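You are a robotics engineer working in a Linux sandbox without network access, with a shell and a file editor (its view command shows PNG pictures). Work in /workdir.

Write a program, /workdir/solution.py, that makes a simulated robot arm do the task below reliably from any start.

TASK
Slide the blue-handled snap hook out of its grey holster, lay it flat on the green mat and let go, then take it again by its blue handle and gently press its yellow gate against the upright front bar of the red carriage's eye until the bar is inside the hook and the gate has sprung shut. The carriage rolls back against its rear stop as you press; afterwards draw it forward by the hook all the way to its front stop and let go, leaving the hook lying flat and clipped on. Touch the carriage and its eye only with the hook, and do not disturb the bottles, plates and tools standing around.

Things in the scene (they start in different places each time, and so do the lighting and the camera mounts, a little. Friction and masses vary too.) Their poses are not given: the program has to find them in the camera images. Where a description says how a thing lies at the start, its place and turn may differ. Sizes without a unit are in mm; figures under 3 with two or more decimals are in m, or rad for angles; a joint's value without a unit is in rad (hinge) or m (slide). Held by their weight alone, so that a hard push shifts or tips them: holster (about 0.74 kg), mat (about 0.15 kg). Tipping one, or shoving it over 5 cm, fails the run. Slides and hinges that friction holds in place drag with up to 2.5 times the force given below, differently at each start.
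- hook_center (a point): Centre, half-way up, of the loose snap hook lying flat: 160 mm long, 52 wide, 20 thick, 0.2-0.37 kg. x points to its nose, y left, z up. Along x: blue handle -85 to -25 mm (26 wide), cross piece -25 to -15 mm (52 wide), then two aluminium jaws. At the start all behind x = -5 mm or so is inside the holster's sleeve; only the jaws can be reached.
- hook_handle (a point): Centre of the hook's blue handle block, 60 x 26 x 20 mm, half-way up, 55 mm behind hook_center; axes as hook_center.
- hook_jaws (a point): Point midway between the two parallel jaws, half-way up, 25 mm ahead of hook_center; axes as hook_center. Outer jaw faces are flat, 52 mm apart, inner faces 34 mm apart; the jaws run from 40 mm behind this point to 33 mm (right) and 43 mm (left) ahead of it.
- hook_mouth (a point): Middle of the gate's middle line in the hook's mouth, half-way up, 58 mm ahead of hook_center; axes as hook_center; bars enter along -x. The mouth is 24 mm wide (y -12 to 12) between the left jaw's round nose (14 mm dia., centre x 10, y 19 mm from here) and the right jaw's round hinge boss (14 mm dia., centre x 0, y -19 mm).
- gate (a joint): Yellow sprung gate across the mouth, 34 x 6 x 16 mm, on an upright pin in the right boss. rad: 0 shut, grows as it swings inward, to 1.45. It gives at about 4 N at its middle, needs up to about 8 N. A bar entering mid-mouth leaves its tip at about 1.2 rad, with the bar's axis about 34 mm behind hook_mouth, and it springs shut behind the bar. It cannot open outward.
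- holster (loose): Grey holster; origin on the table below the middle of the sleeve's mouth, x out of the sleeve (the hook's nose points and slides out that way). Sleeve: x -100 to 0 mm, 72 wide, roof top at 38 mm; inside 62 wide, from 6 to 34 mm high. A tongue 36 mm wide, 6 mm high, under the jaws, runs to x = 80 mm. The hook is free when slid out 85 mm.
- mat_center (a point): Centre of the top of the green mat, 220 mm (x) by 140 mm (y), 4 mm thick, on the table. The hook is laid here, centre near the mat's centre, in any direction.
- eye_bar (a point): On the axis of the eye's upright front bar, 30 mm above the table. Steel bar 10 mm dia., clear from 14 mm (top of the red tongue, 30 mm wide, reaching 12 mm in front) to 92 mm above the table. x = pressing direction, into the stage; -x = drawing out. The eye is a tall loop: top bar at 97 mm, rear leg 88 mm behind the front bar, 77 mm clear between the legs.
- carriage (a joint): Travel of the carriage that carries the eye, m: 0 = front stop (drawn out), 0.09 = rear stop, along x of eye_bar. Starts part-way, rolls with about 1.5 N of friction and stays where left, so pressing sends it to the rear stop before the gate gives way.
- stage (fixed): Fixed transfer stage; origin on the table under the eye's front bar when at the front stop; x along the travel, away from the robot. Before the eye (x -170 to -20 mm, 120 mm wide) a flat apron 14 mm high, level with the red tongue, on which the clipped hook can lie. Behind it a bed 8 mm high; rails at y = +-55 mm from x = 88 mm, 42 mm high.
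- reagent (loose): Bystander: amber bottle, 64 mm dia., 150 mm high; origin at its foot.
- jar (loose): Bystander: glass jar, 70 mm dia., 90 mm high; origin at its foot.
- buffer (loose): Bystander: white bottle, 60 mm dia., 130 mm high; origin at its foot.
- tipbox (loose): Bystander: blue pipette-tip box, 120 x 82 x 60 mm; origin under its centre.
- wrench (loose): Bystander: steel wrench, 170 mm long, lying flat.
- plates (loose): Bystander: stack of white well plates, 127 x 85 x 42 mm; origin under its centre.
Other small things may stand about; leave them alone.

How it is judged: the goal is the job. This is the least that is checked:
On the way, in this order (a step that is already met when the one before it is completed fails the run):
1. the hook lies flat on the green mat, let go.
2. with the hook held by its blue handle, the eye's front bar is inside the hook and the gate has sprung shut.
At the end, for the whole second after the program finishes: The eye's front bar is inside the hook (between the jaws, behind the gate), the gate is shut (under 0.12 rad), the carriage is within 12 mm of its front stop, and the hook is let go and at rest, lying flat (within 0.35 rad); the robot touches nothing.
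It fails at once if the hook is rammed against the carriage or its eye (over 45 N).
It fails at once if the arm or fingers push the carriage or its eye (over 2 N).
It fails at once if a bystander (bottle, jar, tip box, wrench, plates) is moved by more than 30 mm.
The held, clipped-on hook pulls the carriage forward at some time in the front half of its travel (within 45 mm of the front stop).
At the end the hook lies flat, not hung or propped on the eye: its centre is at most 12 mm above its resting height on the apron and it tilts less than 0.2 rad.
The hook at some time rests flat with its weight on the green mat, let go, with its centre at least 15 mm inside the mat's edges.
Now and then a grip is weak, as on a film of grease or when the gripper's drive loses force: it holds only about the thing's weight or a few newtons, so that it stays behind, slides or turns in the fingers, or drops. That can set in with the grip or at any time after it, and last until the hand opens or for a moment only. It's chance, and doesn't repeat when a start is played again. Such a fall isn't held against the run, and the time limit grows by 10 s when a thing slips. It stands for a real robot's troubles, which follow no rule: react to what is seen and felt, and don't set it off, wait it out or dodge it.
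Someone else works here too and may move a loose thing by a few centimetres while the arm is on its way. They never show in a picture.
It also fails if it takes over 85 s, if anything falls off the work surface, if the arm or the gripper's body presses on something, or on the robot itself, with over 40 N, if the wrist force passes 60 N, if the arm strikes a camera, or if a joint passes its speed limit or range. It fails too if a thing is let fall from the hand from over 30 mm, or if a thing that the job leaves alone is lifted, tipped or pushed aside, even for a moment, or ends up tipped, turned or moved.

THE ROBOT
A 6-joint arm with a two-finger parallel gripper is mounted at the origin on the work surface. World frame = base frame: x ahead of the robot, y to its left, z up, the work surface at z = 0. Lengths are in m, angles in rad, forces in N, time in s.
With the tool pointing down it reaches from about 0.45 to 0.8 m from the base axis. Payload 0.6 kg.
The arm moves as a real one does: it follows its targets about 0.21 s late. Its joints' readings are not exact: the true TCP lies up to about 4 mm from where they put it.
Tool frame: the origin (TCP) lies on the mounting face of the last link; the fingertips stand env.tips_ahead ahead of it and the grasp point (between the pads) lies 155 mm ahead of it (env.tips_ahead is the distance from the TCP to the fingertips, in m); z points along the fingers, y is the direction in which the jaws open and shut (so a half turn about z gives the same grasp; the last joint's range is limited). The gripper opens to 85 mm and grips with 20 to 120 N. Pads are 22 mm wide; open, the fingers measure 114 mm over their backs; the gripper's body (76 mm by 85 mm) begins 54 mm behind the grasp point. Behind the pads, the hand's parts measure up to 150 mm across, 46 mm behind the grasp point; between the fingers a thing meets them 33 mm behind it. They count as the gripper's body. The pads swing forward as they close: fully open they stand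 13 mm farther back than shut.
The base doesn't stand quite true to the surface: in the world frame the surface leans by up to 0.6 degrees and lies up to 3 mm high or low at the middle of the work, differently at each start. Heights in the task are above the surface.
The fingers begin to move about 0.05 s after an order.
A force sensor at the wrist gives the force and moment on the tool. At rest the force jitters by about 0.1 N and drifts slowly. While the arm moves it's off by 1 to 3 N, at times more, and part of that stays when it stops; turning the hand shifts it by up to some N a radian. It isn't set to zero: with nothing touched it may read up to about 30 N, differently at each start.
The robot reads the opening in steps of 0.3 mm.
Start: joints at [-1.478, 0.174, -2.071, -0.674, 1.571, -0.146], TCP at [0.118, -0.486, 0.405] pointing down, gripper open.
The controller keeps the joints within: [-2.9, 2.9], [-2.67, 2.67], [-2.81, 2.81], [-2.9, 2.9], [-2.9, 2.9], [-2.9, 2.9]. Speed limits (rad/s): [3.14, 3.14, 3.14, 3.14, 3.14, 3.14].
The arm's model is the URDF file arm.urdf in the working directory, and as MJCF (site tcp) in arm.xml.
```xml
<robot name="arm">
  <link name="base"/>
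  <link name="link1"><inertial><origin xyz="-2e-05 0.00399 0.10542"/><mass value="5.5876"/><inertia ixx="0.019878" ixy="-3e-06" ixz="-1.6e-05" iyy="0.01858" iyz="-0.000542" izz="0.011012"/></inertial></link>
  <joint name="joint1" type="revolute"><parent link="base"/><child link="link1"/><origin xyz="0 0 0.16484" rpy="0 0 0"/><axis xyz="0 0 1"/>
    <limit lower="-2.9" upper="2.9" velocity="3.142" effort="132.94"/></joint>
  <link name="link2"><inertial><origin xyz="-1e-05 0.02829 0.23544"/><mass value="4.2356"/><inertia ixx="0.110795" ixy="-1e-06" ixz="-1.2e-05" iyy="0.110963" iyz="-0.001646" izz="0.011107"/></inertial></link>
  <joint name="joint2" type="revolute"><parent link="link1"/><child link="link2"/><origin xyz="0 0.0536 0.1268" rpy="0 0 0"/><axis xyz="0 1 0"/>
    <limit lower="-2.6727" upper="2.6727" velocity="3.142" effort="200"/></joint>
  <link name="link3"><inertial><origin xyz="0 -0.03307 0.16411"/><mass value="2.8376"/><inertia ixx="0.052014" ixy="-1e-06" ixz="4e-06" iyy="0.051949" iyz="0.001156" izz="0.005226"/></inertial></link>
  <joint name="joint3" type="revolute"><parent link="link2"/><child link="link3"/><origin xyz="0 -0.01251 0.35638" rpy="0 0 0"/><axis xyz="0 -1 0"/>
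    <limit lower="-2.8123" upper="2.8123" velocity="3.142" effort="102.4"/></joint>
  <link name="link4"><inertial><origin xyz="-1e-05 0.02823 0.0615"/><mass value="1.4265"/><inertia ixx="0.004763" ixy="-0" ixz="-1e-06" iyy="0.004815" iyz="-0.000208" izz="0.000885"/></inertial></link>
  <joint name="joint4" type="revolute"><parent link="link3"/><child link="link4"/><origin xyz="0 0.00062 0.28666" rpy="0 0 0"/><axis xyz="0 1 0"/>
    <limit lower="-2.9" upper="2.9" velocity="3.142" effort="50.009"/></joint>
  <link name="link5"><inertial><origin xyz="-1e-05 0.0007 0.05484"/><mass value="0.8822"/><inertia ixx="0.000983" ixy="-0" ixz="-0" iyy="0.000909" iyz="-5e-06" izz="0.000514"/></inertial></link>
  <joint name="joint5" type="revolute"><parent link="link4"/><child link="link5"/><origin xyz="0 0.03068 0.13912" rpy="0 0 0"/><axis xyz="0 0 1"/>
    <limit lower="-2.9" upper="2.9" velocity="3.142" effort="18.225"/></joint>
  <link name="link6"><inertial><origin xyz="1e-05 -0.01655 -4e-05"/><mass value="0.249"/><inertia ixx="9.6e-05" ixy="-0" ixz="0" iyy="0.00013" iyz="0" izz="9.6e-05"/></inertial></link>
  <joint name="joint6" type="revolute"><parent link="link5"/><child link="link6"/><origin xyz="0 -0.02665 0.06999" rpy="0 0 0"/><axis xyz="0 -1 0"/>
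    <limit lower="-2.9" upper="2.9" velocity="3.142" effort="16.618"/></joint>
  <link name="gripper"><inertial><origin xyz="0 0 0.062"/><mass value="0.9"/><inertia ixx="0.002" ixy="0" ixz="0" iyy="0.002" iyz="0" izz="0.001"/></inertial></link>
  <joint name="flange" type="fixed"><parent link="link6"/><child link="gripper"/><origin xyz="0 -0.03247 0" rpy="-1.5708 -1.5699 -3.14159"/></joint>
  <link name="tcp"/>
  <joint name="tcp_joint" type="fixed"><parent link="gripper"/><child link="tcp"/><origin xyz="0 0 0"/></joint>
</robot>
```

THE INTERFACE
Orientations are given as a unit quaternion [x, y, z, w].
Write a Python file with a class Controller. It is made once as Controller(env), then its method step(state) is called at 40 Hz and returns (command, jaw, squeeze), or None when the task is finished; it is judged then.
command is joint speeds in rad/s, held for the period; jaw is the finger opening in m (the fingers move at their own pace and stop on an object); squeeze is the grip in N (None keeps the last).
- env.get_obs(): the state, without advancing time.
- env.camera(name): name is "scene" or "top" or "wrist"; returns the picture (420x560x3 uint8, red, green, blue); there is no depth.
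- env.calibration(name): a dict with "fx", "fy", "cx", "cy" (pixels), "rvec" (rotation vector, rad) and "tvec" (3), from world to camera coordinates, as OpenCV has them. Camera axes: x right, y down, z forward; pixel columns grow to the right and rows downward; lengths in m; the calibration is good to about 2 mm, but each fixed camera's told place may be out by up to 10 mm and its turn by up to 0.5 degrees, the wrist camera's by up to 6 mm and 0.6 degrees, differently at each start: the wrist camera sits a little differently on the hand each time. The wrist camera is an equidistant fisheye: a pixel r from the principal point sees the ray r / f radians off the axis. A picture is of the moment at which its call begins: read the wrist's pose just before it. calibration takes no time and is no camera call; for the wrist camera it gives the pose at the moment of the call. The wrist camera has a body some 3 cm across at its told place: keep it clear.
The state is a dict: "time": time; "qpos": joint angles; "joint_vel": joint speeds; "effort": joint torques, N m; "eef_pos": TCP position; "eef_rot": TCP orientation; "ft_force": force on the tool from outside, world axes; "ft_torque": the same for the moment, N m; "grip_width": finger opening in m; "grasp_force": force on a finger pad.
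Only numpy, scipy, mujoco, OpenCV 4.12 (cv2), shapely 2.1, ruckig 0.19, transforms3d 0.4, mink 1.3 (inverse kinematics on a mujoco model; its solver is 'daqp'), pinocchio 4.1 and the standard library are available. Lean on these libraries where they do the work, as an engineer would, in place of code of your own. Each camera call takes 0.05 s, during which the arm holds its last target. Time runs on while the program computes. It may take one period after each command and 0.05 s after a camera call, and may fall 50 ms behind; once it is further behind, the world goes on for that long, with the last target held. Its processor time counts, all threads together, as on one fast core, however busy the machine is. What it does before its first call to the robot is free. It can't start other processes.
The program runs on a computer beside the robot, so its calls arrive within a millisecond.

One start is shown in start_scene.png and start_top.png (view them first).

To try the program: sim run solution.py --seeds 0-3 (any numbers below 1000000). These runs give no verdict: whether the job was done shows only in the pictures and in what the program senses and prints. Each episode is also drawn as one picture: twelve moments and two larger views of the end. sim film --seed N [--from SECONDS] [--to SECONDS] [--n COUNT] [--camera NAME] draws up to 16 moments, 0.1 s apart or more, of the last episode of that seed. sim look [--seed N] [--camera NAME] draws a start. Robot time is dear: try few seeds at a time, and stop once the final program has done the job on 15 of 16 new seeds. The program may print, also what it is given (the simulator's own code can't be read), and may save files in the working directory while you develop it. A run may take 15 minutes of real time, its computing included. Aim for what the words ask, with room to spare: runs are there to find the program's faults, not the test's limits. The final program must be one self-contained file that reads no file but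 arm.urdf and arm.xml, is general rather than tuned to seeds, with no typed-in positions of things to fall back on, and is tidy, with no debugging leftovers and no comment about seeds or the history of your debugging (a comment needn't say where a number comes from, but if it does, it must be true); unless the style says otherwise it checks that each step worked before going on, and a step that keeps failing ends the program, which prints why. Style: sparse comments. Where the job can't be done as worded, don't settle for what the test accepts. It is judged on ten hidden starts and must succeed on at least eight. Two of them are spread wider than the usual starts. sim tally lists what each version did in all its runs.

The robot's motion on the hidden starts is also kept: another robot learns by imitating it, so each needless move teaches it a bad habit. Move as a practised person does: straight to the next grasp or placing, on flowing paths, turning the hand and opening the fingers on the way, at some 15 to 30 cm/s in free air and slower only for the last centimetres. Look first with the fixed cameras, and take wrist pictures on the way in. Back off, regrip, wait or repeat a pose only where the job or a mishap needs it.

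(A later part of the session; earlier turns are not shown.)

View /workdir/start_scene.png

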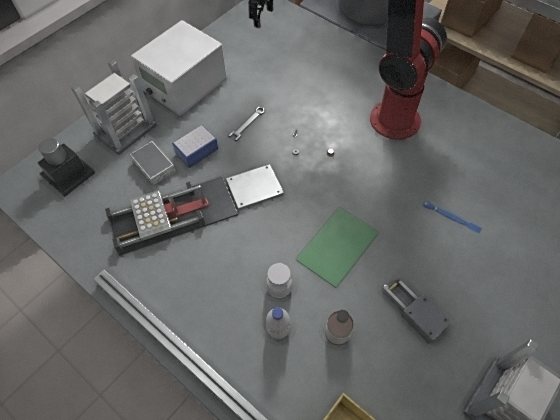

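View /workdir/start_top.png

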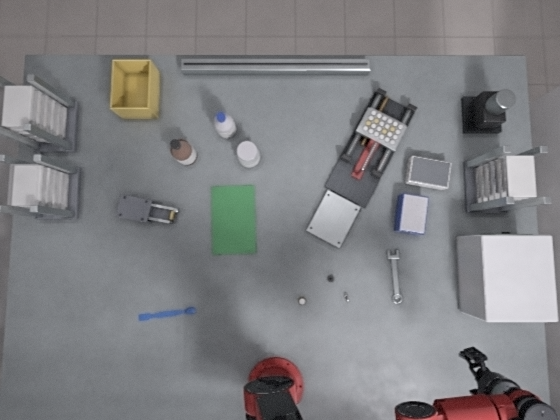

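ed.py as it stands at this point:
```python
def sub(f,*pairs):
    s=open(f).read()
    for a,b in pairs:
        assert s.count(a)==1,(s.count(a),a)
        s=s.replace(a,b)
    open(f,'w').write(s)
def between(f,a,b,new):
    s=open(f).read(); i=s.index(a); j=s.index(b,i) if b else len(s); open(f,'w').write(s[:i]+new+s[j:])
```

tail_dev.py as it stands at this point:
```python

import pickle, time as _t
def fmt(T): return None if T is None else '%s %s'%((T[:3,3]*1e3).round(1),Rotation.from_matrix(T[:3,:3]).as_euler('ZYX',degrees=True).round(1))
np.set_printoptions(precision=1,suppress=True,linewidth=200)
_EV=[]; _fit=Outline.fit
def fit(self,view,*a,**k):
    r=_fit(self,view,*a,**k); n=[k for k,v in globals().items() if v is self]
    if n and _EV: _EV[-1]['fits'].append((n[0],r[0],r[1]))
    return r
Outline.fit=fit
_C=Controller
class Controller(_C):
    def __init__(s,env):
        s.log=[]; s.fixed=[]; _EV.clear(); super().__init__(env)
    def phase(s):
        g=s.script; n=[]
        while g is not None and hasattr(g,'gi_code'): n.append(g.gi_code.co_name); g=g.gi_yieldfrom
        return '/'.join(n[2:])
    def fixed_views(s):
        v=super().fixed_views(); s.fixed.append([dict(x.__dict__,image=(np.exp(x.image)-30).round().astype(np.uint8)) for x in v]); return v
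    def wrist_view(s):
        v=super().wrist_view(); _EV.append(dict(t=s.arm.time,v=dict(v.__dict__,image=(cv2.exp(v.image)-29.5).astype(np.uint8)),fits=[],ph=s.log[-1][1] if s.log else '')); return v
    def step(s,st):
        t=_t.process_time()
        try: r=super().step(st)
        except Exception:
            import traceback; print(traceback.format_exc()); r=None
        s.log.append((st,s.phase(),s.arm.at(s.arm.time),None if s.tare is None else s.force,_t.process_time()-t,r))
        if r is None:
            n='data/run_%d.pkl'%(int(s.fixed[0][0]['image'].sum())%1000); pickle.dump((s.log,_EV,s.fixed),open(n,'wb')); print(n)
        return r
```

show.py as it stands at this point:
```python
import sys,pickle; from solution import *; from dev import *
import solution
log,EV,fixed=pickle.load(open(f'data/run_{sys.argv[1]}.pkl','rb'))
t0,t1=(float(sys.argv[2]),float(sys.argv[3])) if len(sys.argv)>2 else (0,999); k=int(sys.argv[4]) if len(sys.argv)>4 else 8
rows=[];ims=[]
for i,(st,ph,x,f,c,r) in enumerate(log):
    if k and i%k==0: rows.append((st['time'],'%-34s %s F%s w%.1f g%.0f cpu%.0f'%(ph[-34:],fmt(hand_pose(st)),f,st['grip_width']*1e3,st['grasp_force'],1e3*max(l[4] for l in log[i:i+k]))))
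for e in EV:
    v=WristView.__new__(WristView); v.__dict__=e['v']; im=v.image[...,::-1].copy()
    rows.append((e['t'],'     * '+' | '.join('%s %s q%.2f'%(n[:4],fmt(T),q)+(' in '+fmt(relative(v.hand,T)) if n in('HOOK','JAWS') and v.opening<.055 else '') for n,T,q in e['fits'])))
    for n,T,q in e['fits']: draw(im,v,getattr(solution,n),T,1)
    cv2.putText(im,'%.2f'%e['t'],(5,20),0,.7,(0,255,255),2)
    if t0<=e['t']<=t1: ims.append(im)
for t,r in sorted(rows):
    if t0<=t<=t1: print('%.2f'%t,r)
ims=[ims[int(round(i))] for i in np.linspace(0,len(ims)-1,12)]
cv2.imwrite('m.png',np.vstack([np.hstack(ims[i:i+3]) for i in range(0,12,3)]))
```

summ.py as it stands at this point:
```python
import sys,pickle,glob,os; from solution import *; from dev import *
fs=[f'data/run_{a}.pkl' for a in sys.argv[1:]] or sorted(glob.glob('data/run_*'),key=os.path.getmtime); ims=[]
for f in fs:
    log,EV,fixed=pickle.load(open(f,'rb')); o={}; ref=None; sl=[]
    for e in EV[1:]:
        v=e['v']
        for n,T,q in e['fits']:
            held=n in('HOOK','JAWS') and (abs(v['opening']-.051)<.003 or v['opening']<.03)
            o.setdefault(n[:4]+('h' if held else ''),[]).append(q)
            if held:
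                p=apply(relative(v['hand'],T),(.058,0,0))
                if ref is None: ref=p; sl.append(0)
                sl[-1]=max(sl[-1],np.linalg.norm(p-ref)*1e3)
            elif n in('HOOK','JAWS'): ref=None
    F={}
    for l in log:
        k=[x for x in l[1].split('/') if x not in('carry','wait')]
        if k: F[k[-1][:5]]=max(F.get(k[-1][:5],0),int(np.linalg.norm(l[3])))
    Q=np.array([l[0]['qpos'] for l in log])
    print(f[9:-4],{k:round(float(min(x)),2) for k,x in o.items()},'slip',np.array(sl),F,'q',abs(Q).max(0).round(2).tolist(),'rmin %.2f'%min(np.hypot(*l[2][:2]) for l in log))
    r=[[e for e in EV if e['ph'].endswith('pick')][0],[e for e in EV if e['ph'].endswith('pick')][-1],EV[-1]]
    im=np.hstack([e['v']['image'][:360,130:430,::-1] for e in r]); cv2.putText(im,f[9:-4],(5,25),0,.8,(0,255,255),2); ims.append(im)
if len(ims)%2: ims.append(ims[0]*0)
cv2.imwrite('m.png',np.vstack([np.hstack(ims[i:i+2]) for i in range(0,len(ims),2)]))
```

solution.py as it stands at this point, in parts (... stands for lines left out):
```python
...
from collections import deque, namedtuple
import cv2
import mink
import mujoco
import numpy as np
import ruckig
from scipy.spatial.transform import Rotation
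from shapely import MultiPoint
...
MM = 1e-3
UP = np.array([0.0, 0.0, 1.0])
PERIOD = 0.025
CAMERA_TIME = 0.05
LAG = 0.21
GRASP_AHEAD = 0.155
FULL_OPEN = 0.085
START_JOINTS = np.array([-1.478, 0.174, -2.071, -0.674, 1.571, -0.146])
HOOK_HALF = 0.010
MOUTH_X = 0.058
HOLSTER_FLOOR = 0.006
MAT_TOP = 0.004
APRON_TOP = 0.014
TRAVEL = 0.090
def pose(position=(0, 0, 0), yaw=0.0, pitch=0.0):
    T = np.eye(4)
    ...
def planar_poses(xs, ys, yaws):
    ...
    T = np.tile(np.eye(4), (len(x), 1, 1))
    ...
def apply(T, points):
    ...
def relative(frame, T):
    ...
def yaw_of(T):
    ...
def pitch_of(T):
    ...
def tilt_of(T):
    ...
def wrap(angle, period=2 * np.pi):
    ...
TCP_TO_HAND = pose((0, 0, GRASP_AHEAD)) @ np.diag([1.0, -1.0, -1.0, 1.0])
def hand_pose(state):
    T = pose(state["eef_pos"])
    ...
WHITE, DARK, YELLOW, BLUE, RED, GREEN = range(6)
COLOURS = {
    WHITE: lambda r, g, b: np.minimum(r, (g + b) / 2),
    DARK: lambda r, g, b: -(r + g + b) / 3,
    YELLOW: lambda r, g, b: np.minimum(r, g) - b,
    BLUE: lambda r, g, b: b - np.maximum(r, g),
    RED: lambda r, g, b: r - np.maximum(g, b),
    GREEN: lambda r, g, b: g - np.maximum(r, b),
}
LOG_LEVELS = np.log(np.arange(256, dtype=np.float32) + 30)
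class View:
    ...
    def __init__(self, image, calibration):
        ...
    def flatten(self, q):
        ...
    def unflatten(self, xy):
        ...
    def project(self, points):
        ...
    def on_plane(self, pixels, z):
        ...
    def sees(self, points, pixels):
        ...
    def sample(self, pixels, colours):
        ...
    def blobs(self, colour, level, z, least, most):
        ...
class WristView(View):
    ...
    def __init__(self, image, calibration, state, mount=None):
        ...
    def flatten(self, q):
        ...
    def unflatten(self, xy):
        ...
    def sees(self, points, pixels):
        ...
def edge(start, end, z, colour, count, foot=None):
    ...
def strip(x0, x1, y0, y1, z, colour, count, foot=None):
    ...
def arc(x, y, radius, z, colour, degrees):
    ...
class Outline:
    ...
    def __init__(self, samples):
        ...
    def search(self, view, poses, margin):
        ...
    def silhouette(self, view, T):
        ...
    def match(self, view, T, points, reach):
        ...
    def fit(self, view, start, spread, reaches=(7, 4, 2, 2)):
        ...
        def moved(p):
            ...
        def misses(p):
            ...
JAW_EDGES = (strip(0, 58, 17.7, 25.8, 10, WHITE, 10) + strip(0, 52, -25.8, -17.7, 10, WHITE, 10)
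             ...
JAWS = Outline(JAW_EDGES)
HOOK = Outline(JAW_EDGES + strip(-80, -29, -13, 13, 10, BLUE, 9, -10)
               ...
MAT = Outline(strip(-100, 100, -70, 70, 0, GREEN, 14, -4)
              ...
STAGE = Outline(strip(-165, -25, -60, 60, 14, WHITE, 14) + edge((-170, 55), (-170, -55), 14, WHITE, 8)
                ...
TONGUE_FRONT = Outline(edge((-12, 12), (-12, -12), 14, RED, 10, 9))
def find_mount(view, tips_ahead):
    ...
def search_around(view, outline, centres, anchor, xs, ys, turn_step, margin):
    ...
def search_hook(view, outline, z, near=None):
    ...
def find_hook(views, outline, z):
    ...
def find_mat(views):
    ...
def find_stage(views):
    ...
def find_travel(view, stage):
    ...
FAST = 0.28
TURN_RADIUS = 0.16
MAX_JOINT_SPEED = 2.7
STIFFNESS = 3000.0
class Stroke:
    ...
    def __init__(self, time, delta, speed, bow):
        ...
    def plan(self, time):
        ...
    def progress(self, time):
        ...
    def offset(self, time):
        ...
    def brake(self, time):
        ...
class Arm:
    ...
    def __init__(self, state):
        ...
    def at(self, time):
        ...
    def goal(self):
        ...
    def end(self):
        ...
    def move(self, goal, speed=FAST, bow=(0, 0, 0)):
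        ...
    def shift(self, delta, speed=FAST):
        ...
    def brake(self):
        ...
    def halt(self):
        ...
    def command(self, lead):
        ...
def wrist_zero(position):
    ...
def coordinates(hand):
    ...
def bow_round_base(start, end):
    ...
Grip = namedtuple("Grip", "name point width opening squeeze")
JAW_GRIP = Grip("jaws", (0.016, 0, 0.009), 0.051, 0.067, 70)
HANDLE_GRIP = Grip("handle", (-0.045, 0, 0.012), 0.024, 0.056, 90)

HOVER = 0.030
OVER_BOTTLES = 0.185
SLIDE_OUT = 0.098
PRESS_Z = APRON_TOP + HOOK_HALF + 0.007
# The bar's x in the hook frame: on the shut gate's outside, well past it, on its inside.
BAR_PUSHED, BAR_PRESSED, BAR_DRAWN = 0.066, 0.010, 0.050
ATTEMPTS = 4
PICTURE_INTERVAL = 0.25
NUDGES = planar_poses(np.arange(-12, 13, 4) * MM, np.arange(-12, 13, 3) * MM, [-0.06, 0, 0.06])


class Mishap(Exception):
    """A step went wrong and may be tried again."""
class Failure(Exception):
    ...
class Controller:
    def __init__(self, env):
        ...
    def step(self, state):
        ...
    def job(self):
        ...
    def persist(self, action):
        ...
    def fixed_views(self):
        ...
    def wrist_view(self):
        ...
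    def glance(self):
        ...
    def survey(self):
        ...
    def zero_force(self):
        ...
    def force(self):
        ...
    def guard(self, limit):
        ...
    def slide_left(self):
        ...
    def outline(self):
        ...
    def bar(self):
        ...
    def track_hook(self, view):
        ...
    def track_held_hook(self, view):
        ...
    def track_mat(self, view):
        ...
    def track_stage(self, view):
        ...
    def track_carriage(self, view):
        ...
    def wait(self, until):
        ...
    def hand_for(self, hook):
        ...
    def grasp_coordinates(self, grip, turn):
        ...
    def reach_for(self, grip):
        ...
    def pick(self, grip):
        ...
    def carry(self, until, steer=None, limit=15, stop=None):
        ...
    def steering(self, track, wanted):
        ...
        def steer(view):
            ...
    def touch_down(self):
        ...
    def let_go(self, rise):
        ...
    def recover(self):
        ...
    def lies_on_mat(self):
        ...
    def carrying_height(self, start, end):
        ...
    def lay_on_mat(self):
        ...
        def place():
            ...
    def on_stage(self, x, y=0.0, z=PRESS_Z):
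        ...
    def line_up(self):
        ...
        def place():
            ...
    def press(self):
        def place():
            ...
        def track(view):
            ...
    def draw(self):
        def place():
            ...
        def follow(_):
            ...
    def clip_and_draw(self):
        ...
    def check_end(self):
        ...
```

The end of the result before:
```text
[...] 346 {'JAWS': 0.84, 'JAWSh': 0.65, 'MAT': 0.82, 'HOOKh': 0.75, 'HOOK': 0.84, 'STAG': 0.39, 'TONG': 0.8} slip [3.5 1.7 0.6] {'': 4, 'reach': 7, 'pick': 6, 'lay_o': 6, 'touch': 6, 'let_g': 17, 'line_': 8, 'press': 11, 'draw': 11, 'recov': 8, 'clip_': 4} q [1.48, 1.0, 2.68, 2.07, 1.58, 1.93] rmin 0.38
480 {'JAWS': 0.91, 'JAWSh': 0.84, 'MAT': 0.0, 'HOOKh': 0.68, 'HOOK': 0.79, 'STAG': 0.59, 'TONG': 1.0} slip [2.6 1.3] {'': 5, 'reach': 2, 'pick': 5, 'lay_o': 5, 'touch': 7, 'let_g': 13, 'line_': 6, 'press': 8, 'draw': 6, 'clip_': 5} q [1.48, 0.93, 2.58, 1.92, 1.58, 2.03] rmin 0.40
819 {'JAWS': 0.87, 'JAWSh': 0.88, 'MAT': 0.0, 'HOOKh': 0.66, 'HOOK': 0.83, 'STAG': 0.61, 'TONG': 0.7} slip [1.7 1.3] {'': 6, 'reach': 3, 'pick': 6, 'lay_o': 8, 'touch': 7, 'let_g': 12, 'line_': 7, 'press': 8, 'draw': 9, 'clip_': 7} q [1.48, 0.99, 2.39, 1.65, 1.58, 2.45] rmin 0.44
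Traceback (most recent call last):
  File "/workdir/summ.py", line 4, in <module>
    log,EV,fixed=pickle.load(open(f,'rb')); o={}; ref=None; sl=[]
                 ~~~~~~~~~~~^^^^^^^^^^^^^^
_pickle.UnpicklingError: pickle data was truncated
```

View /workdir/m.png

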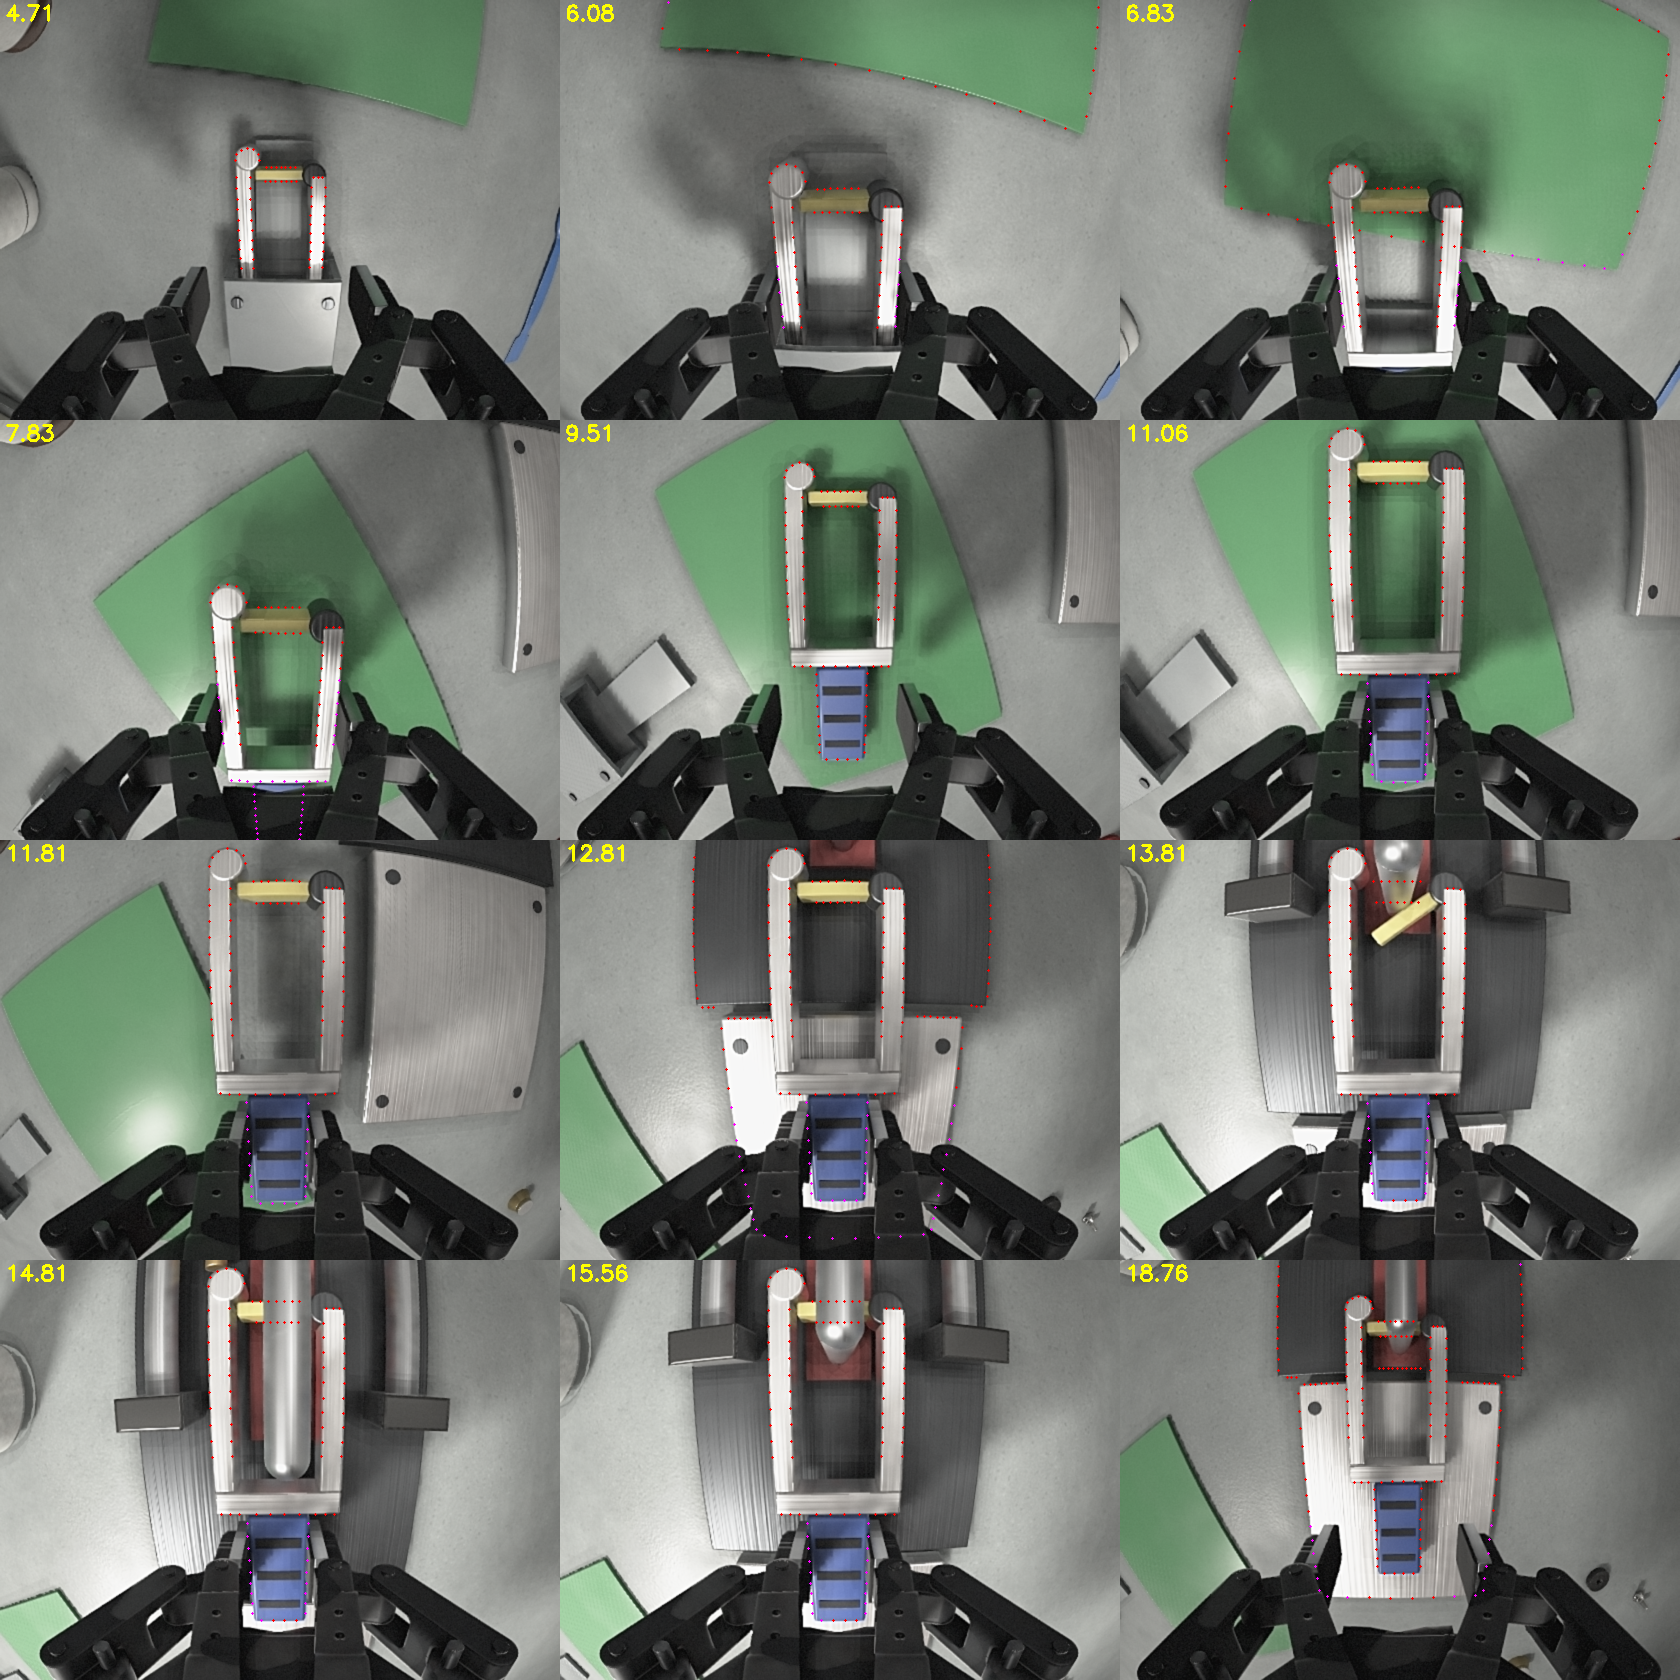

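```bash
cd /workdir; ls -la data; python3 show.py 346 16.5 21 3 | cut -c1-190
for f in data/run_*; do python3 -c "
import pickle,cv2
l,E,x=pickle.load(open('$f','rb'))
for e in E: e['v']['image']=cv2.imencode('.jpg',e['v']['image'],[1,97])[1]
pickle.dump((l,E,x),open('$f','wb'))" 2>/dev/null || rm $f; done
python3 - <<'E'
from ed import *
sub('tail_dev.py',("image=(cv2.exp(v.image)-29.5).astype(np.uint8))","image=cv2.imencode('.jpg',(cv2.exp(v.image)-29.5).astype(np.uint8),[1,97])[1])"))
open('dev.py','a').write('''
def load(f):
    import pickle
    l,E,x=pickle.load(open(f,'rb'))
    for e in E: e['v']['image']=cv2.imdecode(e['v']['image'],1)
    return l,E,x
''')
sub('show.py',("pickle.load(open(f'data/run_{sys.argv[1]}.pkl','rb'))","load(f'data/run_{sys.argv[1]}.pkl')"))
sub('summ.py',("pickle.load(open(f,'rb'))","load(f)"))
E
cat solution.py tail_dev.py | sed 's/^ATTEMPTS = 4/ATTEMPTS = 1/' > devrun.py; sim run devrun.py --seeds 5-5
```

```text
total 333124
drwxr-xr-x 2 agent agent     4096 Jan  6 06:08 .
drwxr-xr-x 6 agent agent     4096 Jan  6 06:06 ..
-rw-r--r-- 1 agent agent 45905680 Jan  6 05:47 old0.pkl
-rw-r--r-- 1 agent agent 14762118 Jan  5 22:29 p1.pkl
-rw-r--r-- 1 agent agent 45911762 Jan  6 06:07 run_346.pkl
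-rw-r--r-- 1 agent agent 44339761 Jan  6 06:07 run_479.pkl
-rw-r--r-- 1 agent agent 39352831 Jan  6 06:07 run_480.pkl
-rw-r--r-- 1 agent agent 67108864 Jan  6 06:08 run_494.pkl
-rw-r--r-- 1 agent agent 42231265 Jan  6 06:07 run_78.pkl
-rw-r--r-- 1 agent agent 39363814 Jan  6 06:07 run_819.pkl
-rw-r--r-- 1 agent agent  2117632 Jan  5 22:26 start_62255.pkl
16.53 clip_and_draw/draw/carry           [ 537.2 -184.7   49.2] [20.4 -0.1  0. ] F[ 1.1  0.1 -6.9] w24.1 g89 cpu2
16.61 clip_and_draw/draw/carry           [ 530.9 -187.3   49.5] [20.4 -0.1 -0. ] F[ 1.   0.7 -6.5] w24.1 g89 cpu12
16.68      * HOOK [ 570.5 -172.7   36.5] [20.4 -1.1  0.1] q0.83 in [ 44.6  -0.  -13.2] [-0.  -0.9  0.1]
16.73 clip_and_draw/draw/carry           [ 519.3 -192.    49.7] [20.4 -0.1 -0. ] F[ 0.9 -0.1 -6.5] w24.1 g89 cpu0
16.81 clip_and_draw/draw/carry           [ 513.8 -193.8   50.1] [20.4 -0.4  0. ] F[ 5.7  3.1 -8. ] w24.1 g89 cpu1
16.88 clip_and_draw/draw/carry           [ 507.4 -196.4   50.6] [20.5 -0.4 -0.1] F[ 5.4  2.8 -7.3] w24.1 g89 cpu13
16.93      * HOOK [ 549.7 -180.7   38.4] [20.5 -0.9  0. ] q0.82 in [ 45.   -0.1 -12.6] [ 0.  -0.5  0.1]
17.01 clip_and_draw/draw/carry           [ 495.  -201.2   50.3] [20.5 -0.3 -0.1] F[ 4.2  2.1 -6. ] w24.1 g89 cpu1
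17.08 clip_and_draw/draw/carry           [ 488.  -203.9   50.2] [20.5 -0.3 -0.1] F[ 5.   2.8 -5.6] w24.1 g89 cpu8
17.18      * HOOK [ 525.7 -190.    37.8] [20.4 -0.7 -0. ] q0.80 in [ 45.2  -0.1 -12.5] [-0.1 -0.4  0. ]
17.21 clip_and_draw/draw/carry           [ 475.9 -208.7   50.1] [20.5 -0.3 -0.1] F[ 4.9  2.4 -6.2] w24.1 g89 cpu1
17.28 clip_and_draw/draw/carry           [ 468.7 -211.5   49.8] [20.4 -0.2 -0. ] F[ 4.7  1.5 -6.9] w24.1 g89 cpu1
17.36 clip_and_draw/draw/carry           [ 461.8 -214.2   49.9] [20.4 -0.2 -0.1] F[ 0.  -0.3  0.1] w24.1 g89 cpu0
17.43 clip_and_draw/draw/carry           [ 454.9 -216.9   49.8] [20.4 -0.2 -0. ] F[-0.5 -0.2  0.1] w24.1 g89 cpu1
17.51 clip_and_draw/draw/carry           [ 449.1 -219.1   49.7] [20.4 -0.2 -0. ] F[-0.6 -0.3  0.2] w24.1 g89 cpu0
17.58 clip_and_draw/draw/carry           [ 444.8 -220.7   49.7] [20.4 -0.2 -0. ] F[-0.8 -0.3  0.6] w24.1 g89 cpu0
17.66 clip_and_draw/draw/carry           [ 441.7 -221.9   49.7] [20.4 -0.2 -0.1] F[-0.3 -0.9  0.3] w24.1 g89 cpu2
17.73 clip_and_draw/draw/carry           [ 439.4 -222.8   49.8] [20.4 -0.2 -0.1] F[ 0.1 -0.5  0.3] w24.1 g89 cpu0
17.81 clip_and_draw/draw/carry           [ 437.6 -223.5   49.8] [20.4 -0.1 -0.1] F[ 0.  -0.7 -0. ] w24.1 g89 cpu1
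17.88 clip_and_draw/draw/carry           [ 435.9 -224.    49.8] [20.4 -0.1 -0.1] F[ 0.  -0.9 -0.2] w24.1 g89 cpu2
17.96 clip_and_draw/draw/carry           [ 434.3 -224.4   49.7] [20.4 -0.1 -0.1] F[ 0.1 -1.   0.1] w24.1 g89 cpu1
18.03 clip_and_draw/draw/carry           [ 432.8 -224.9   49.7] [20.4 -0.1 -0. ] F[ 0.  -1.2  0. ] w24.1 g89 cpu0
18.11 clip_and_draw/draw/carry           [ 431.6 -225.2   49.7] [20.4 -0.2 -0. ] F[ 1.3 -0.9 -0.5] w24.1 g89 cpu0
18.18 clip_and_draw/touch_down/carry     [ 431.5 -225.1   50.1] [20.5 -0.4 -0. ] F[ 3.7  0.9 -0.9] w24.1 g89 cpu15
18.23      * HOOK [ 473.8 -209.1   37.5] [20.1 -0.2  0.1] q0.77 in [ 45.2   0.1 -13. ] [-0.4  0.3  0.1] | TONG [ 520.8 -192.1    5.9] [20.2  0.   0. ] q0.80
18.31 clip_and_draw/touch_down/carry     [ 431.4 -224.9   50.4] [20.5 -0.5  0. ] F[ 5.2  1.7 -1.1] w24.1 g89 cpu1
18.38 clip_and_draw/touch_down/carry     [ 431.4 -224.9   50.4] [20.6 -0.5 -0. ] F[ 4.4  1.7 -0.8] w24.1 g89 cpu2
18.46 clip_and_draw/touch_down/carry     [ 431.5 -225.    50.2] [20.5 -0.4 -0. ] F[1.2 1.6 0.1] w24.1 g89 cpu2
18.53 clip_and_draw/touch_down/carry     [ 431.7 -225.1   49.4] [20.5 -0.3 -0.1] F[-1.6  0.9  1.7] w24.1 g89 cpu0
18.61 clip_and_draw/touch_down/carry     [ 431.7 -225.1   47.8] [20.5 -0.2 -0. ] F[-2.9  0.4  1.2] w24.1 g89 cpu1
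18.68 clip_and_draw/touch_down/carry     [ 431.8 -225.1   46. ] [20.4 -0.1 -0. ] F[-4.2  0.3  1. ] w24.1 g89 cpu0
18.76 clip_and_draw/touch_down/carry     [ 431.8 -225.    44.2] [20.4 -0.   0. ] F[-4.9 -0.2  0.7] w24.1 g89 cpu1
18.83 clip_and_draw/touch_down/carry     [ 431.9 -225.    42.5] [20.4  0.   0. ] F[-5.3 -0.6  0.6] w24.1 g89 cpu1
18.91 clip_and_draw/touch_down/carry     [ 431.9 -225.    41. ] [20.4  0.   0. ] F[-5.9 -0.8  0.6] w24.1 g89 cpu1
18.98 clip_and_draw/touch_down/carry     [ 432.2 -225.    39.6] [20.4  0.  -0. ] F[-6.3 -0.8  0.7] w24.1 g89 cpu1
19.06 clip_and_draw/touch_down/carry     [ 432.6 -224.9   38.2] [20.4 -0.  -0. ] F[-6.2 -1.1  0.9] w24.1 g89 cpu0
19.13 clip_and_draw/touch_down/carry     [ 432.8 -224.8   36.8] [20.4 -0.1 -0. ] F[-6.3 -0.7  0.6] w24.1 g89 cpu0
19.21 clip_and_draw/touch_down/carry     [ 432.9 -224.7   35.3] [20.4 -0.1 -0. ] F[-6.2 -1.1  0.6] w24.1 g89 cpu0
19.28 clip_and_draw/touch_down/carry     [ 433.1 -224.7   33.9] [20.4 -0.1 -0. ] F[-6.4 -1.1  0.9] w24.1 g89 cpu1
19.36 clip_and_draw/touch_down/carry     [ 433.1 -224.7   32.5] [20.4 -0.1 -0. ] F[-6.3 -1.2  0.8] w24.1 g89 cpu2
19.43 clip_and_draw/touch_down/carry     [ 433.1 -224.6   31.1] [20.4 -0.1 -0. ] F[-6.2 -1.1  0.6] w24.1 g89 cpu0
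19.51 clip_and_draw/touch_down/carry     [ 433.1 -224.6   30.3] [20.4 -0.1 -0. ] F[-6.1 -1.2  0.2] w24.1 g89 cpu2
19.58 clip_and_draw/touch_down/carry     [ 433.2 -224.6   30. ] [20.4 -0.1 -0. ] F[-6.1 -1.   0.5] w24.1 g89 cpu0
19.66 recover/wait                       [ 433.3 -224.6   29.9] [20.4 -0.1 -0. ] F[-6.2 -1.   0.5] w24.1 g89 cpu1
19.73 recover/wait                       [ 433.3 -224.6   29.8] [20.4 -0.1 -0. ] F[-6.1 -1.   0.5] w24.1 g89 cpu0
19.81 recover/wait                       [ 433.3 -224.6   29.7] [20.4 -0.1 -0. ] F[-6.1 -1.1  0.6] w24.1 g89 cpu1
19.88 recover/wait                       [ 433.3 -224.6   29.7] [20.4 -0.1 -0. ] F[-6.  -1.   0.5] w24.1 g89 cpu0
19.96 recover/wait                       [ 433.3 -224.6   29.7] [20.4 -0.1 -0. ] F[-6.1 -0.9  0.7] w24.1 g89 cpu1
20.03 recover/wait                       [ 433.4 -224.6   29.8] [20.4 -0.2 -0.1] F[-6.2 -0.7  0.7] w24.1 g89 cpu2
20.11 recover/wait                       [ 433.4 -224.8   30.1] [20.5 -0.2 -0.1] F[-6.1 -0.9  0.7] w24.1 g89 cpu0
20.18 recover/wait                       [ 432.6 -224.7   29.8] [20.5 -0.2 -0.1] F[-6.3 -1.2  0.5] w24.1 g89 cpu0
20.26 recover/wait                       [ 432.  -224.7   29.7] [20.5 -0.2 -0. ] F[-6.6 -1.   0.6] w24.1 g89 cpu0
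20.33 recover                            [ 431.8 -224.8   29.7] [20.4 -0.2 -0. ] F[-6.5 -0.9  0.6] w24.1 g89 cpu0
20.41 recover                            [ 431.8 -224.7   29.8] [20.5 -0.2 -0. ] F[-5.8 -0.5  0.3] w24.1 g89 cpu0
20.48 recover                            [ 431.8 -224.7   29.7] [20.5 -0.2 -0. ] F[-5.4 -0.5  0.3] w24.1 g89 cpu1
20.56 recover                            [ 431.8 -224.8   29.1] [20.5 -0.2 -0.1] F[-5.3 -0.4  1. ] w24.1 g89 cpu1
20.63 recover/let_go                     [ 432.3 -225.4   28.9] [20.5 -0.3 -0.3] F[-8.   0.8 11.2] w24.1 g91 cpu1
20.71 recover/let_go                     [ 432.1 -225.5   27.3] [20.4 -0.3 -0.2] F[-5.4 -1.8  4.3] w30.0 g0 cpu0
20.78 recover/let_go                     [ 431.3 -224.8   26.8] [20.4 -0.2  0. ] F[-6.7 -0.9  2.7] w41.0 g0 cpu0
20.86 recover/let_go                     [ 431.5 -225.2   27.9] [20.4 -0.2 -0.1] F[-6.3 -1.2  3.6] w52.0 g0 cpu0
20.93 recover/wait                       [ 431.6 -225.2   28.5] [20.4 -0.2 -0.1] F[-5.9 -0.8  3.5] w55.8 g0 cpu2
seed 5: ran (22.11 s, 0.23 s of it while the program computed)
  peaks (forces smoothed over 0.04 s; joint_speed as a share of its limit): {'wrist_N': 20.74, 'joint_speed': 0.76}
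  printed:
    18.8 s: the carriage did not come to its front stop
    Stopped: clip_and_draw failed 1 times.
    data/run_494.pkl
seed 5 drawn, picture: /workdir/pics/film_13_5.png
1 run
```

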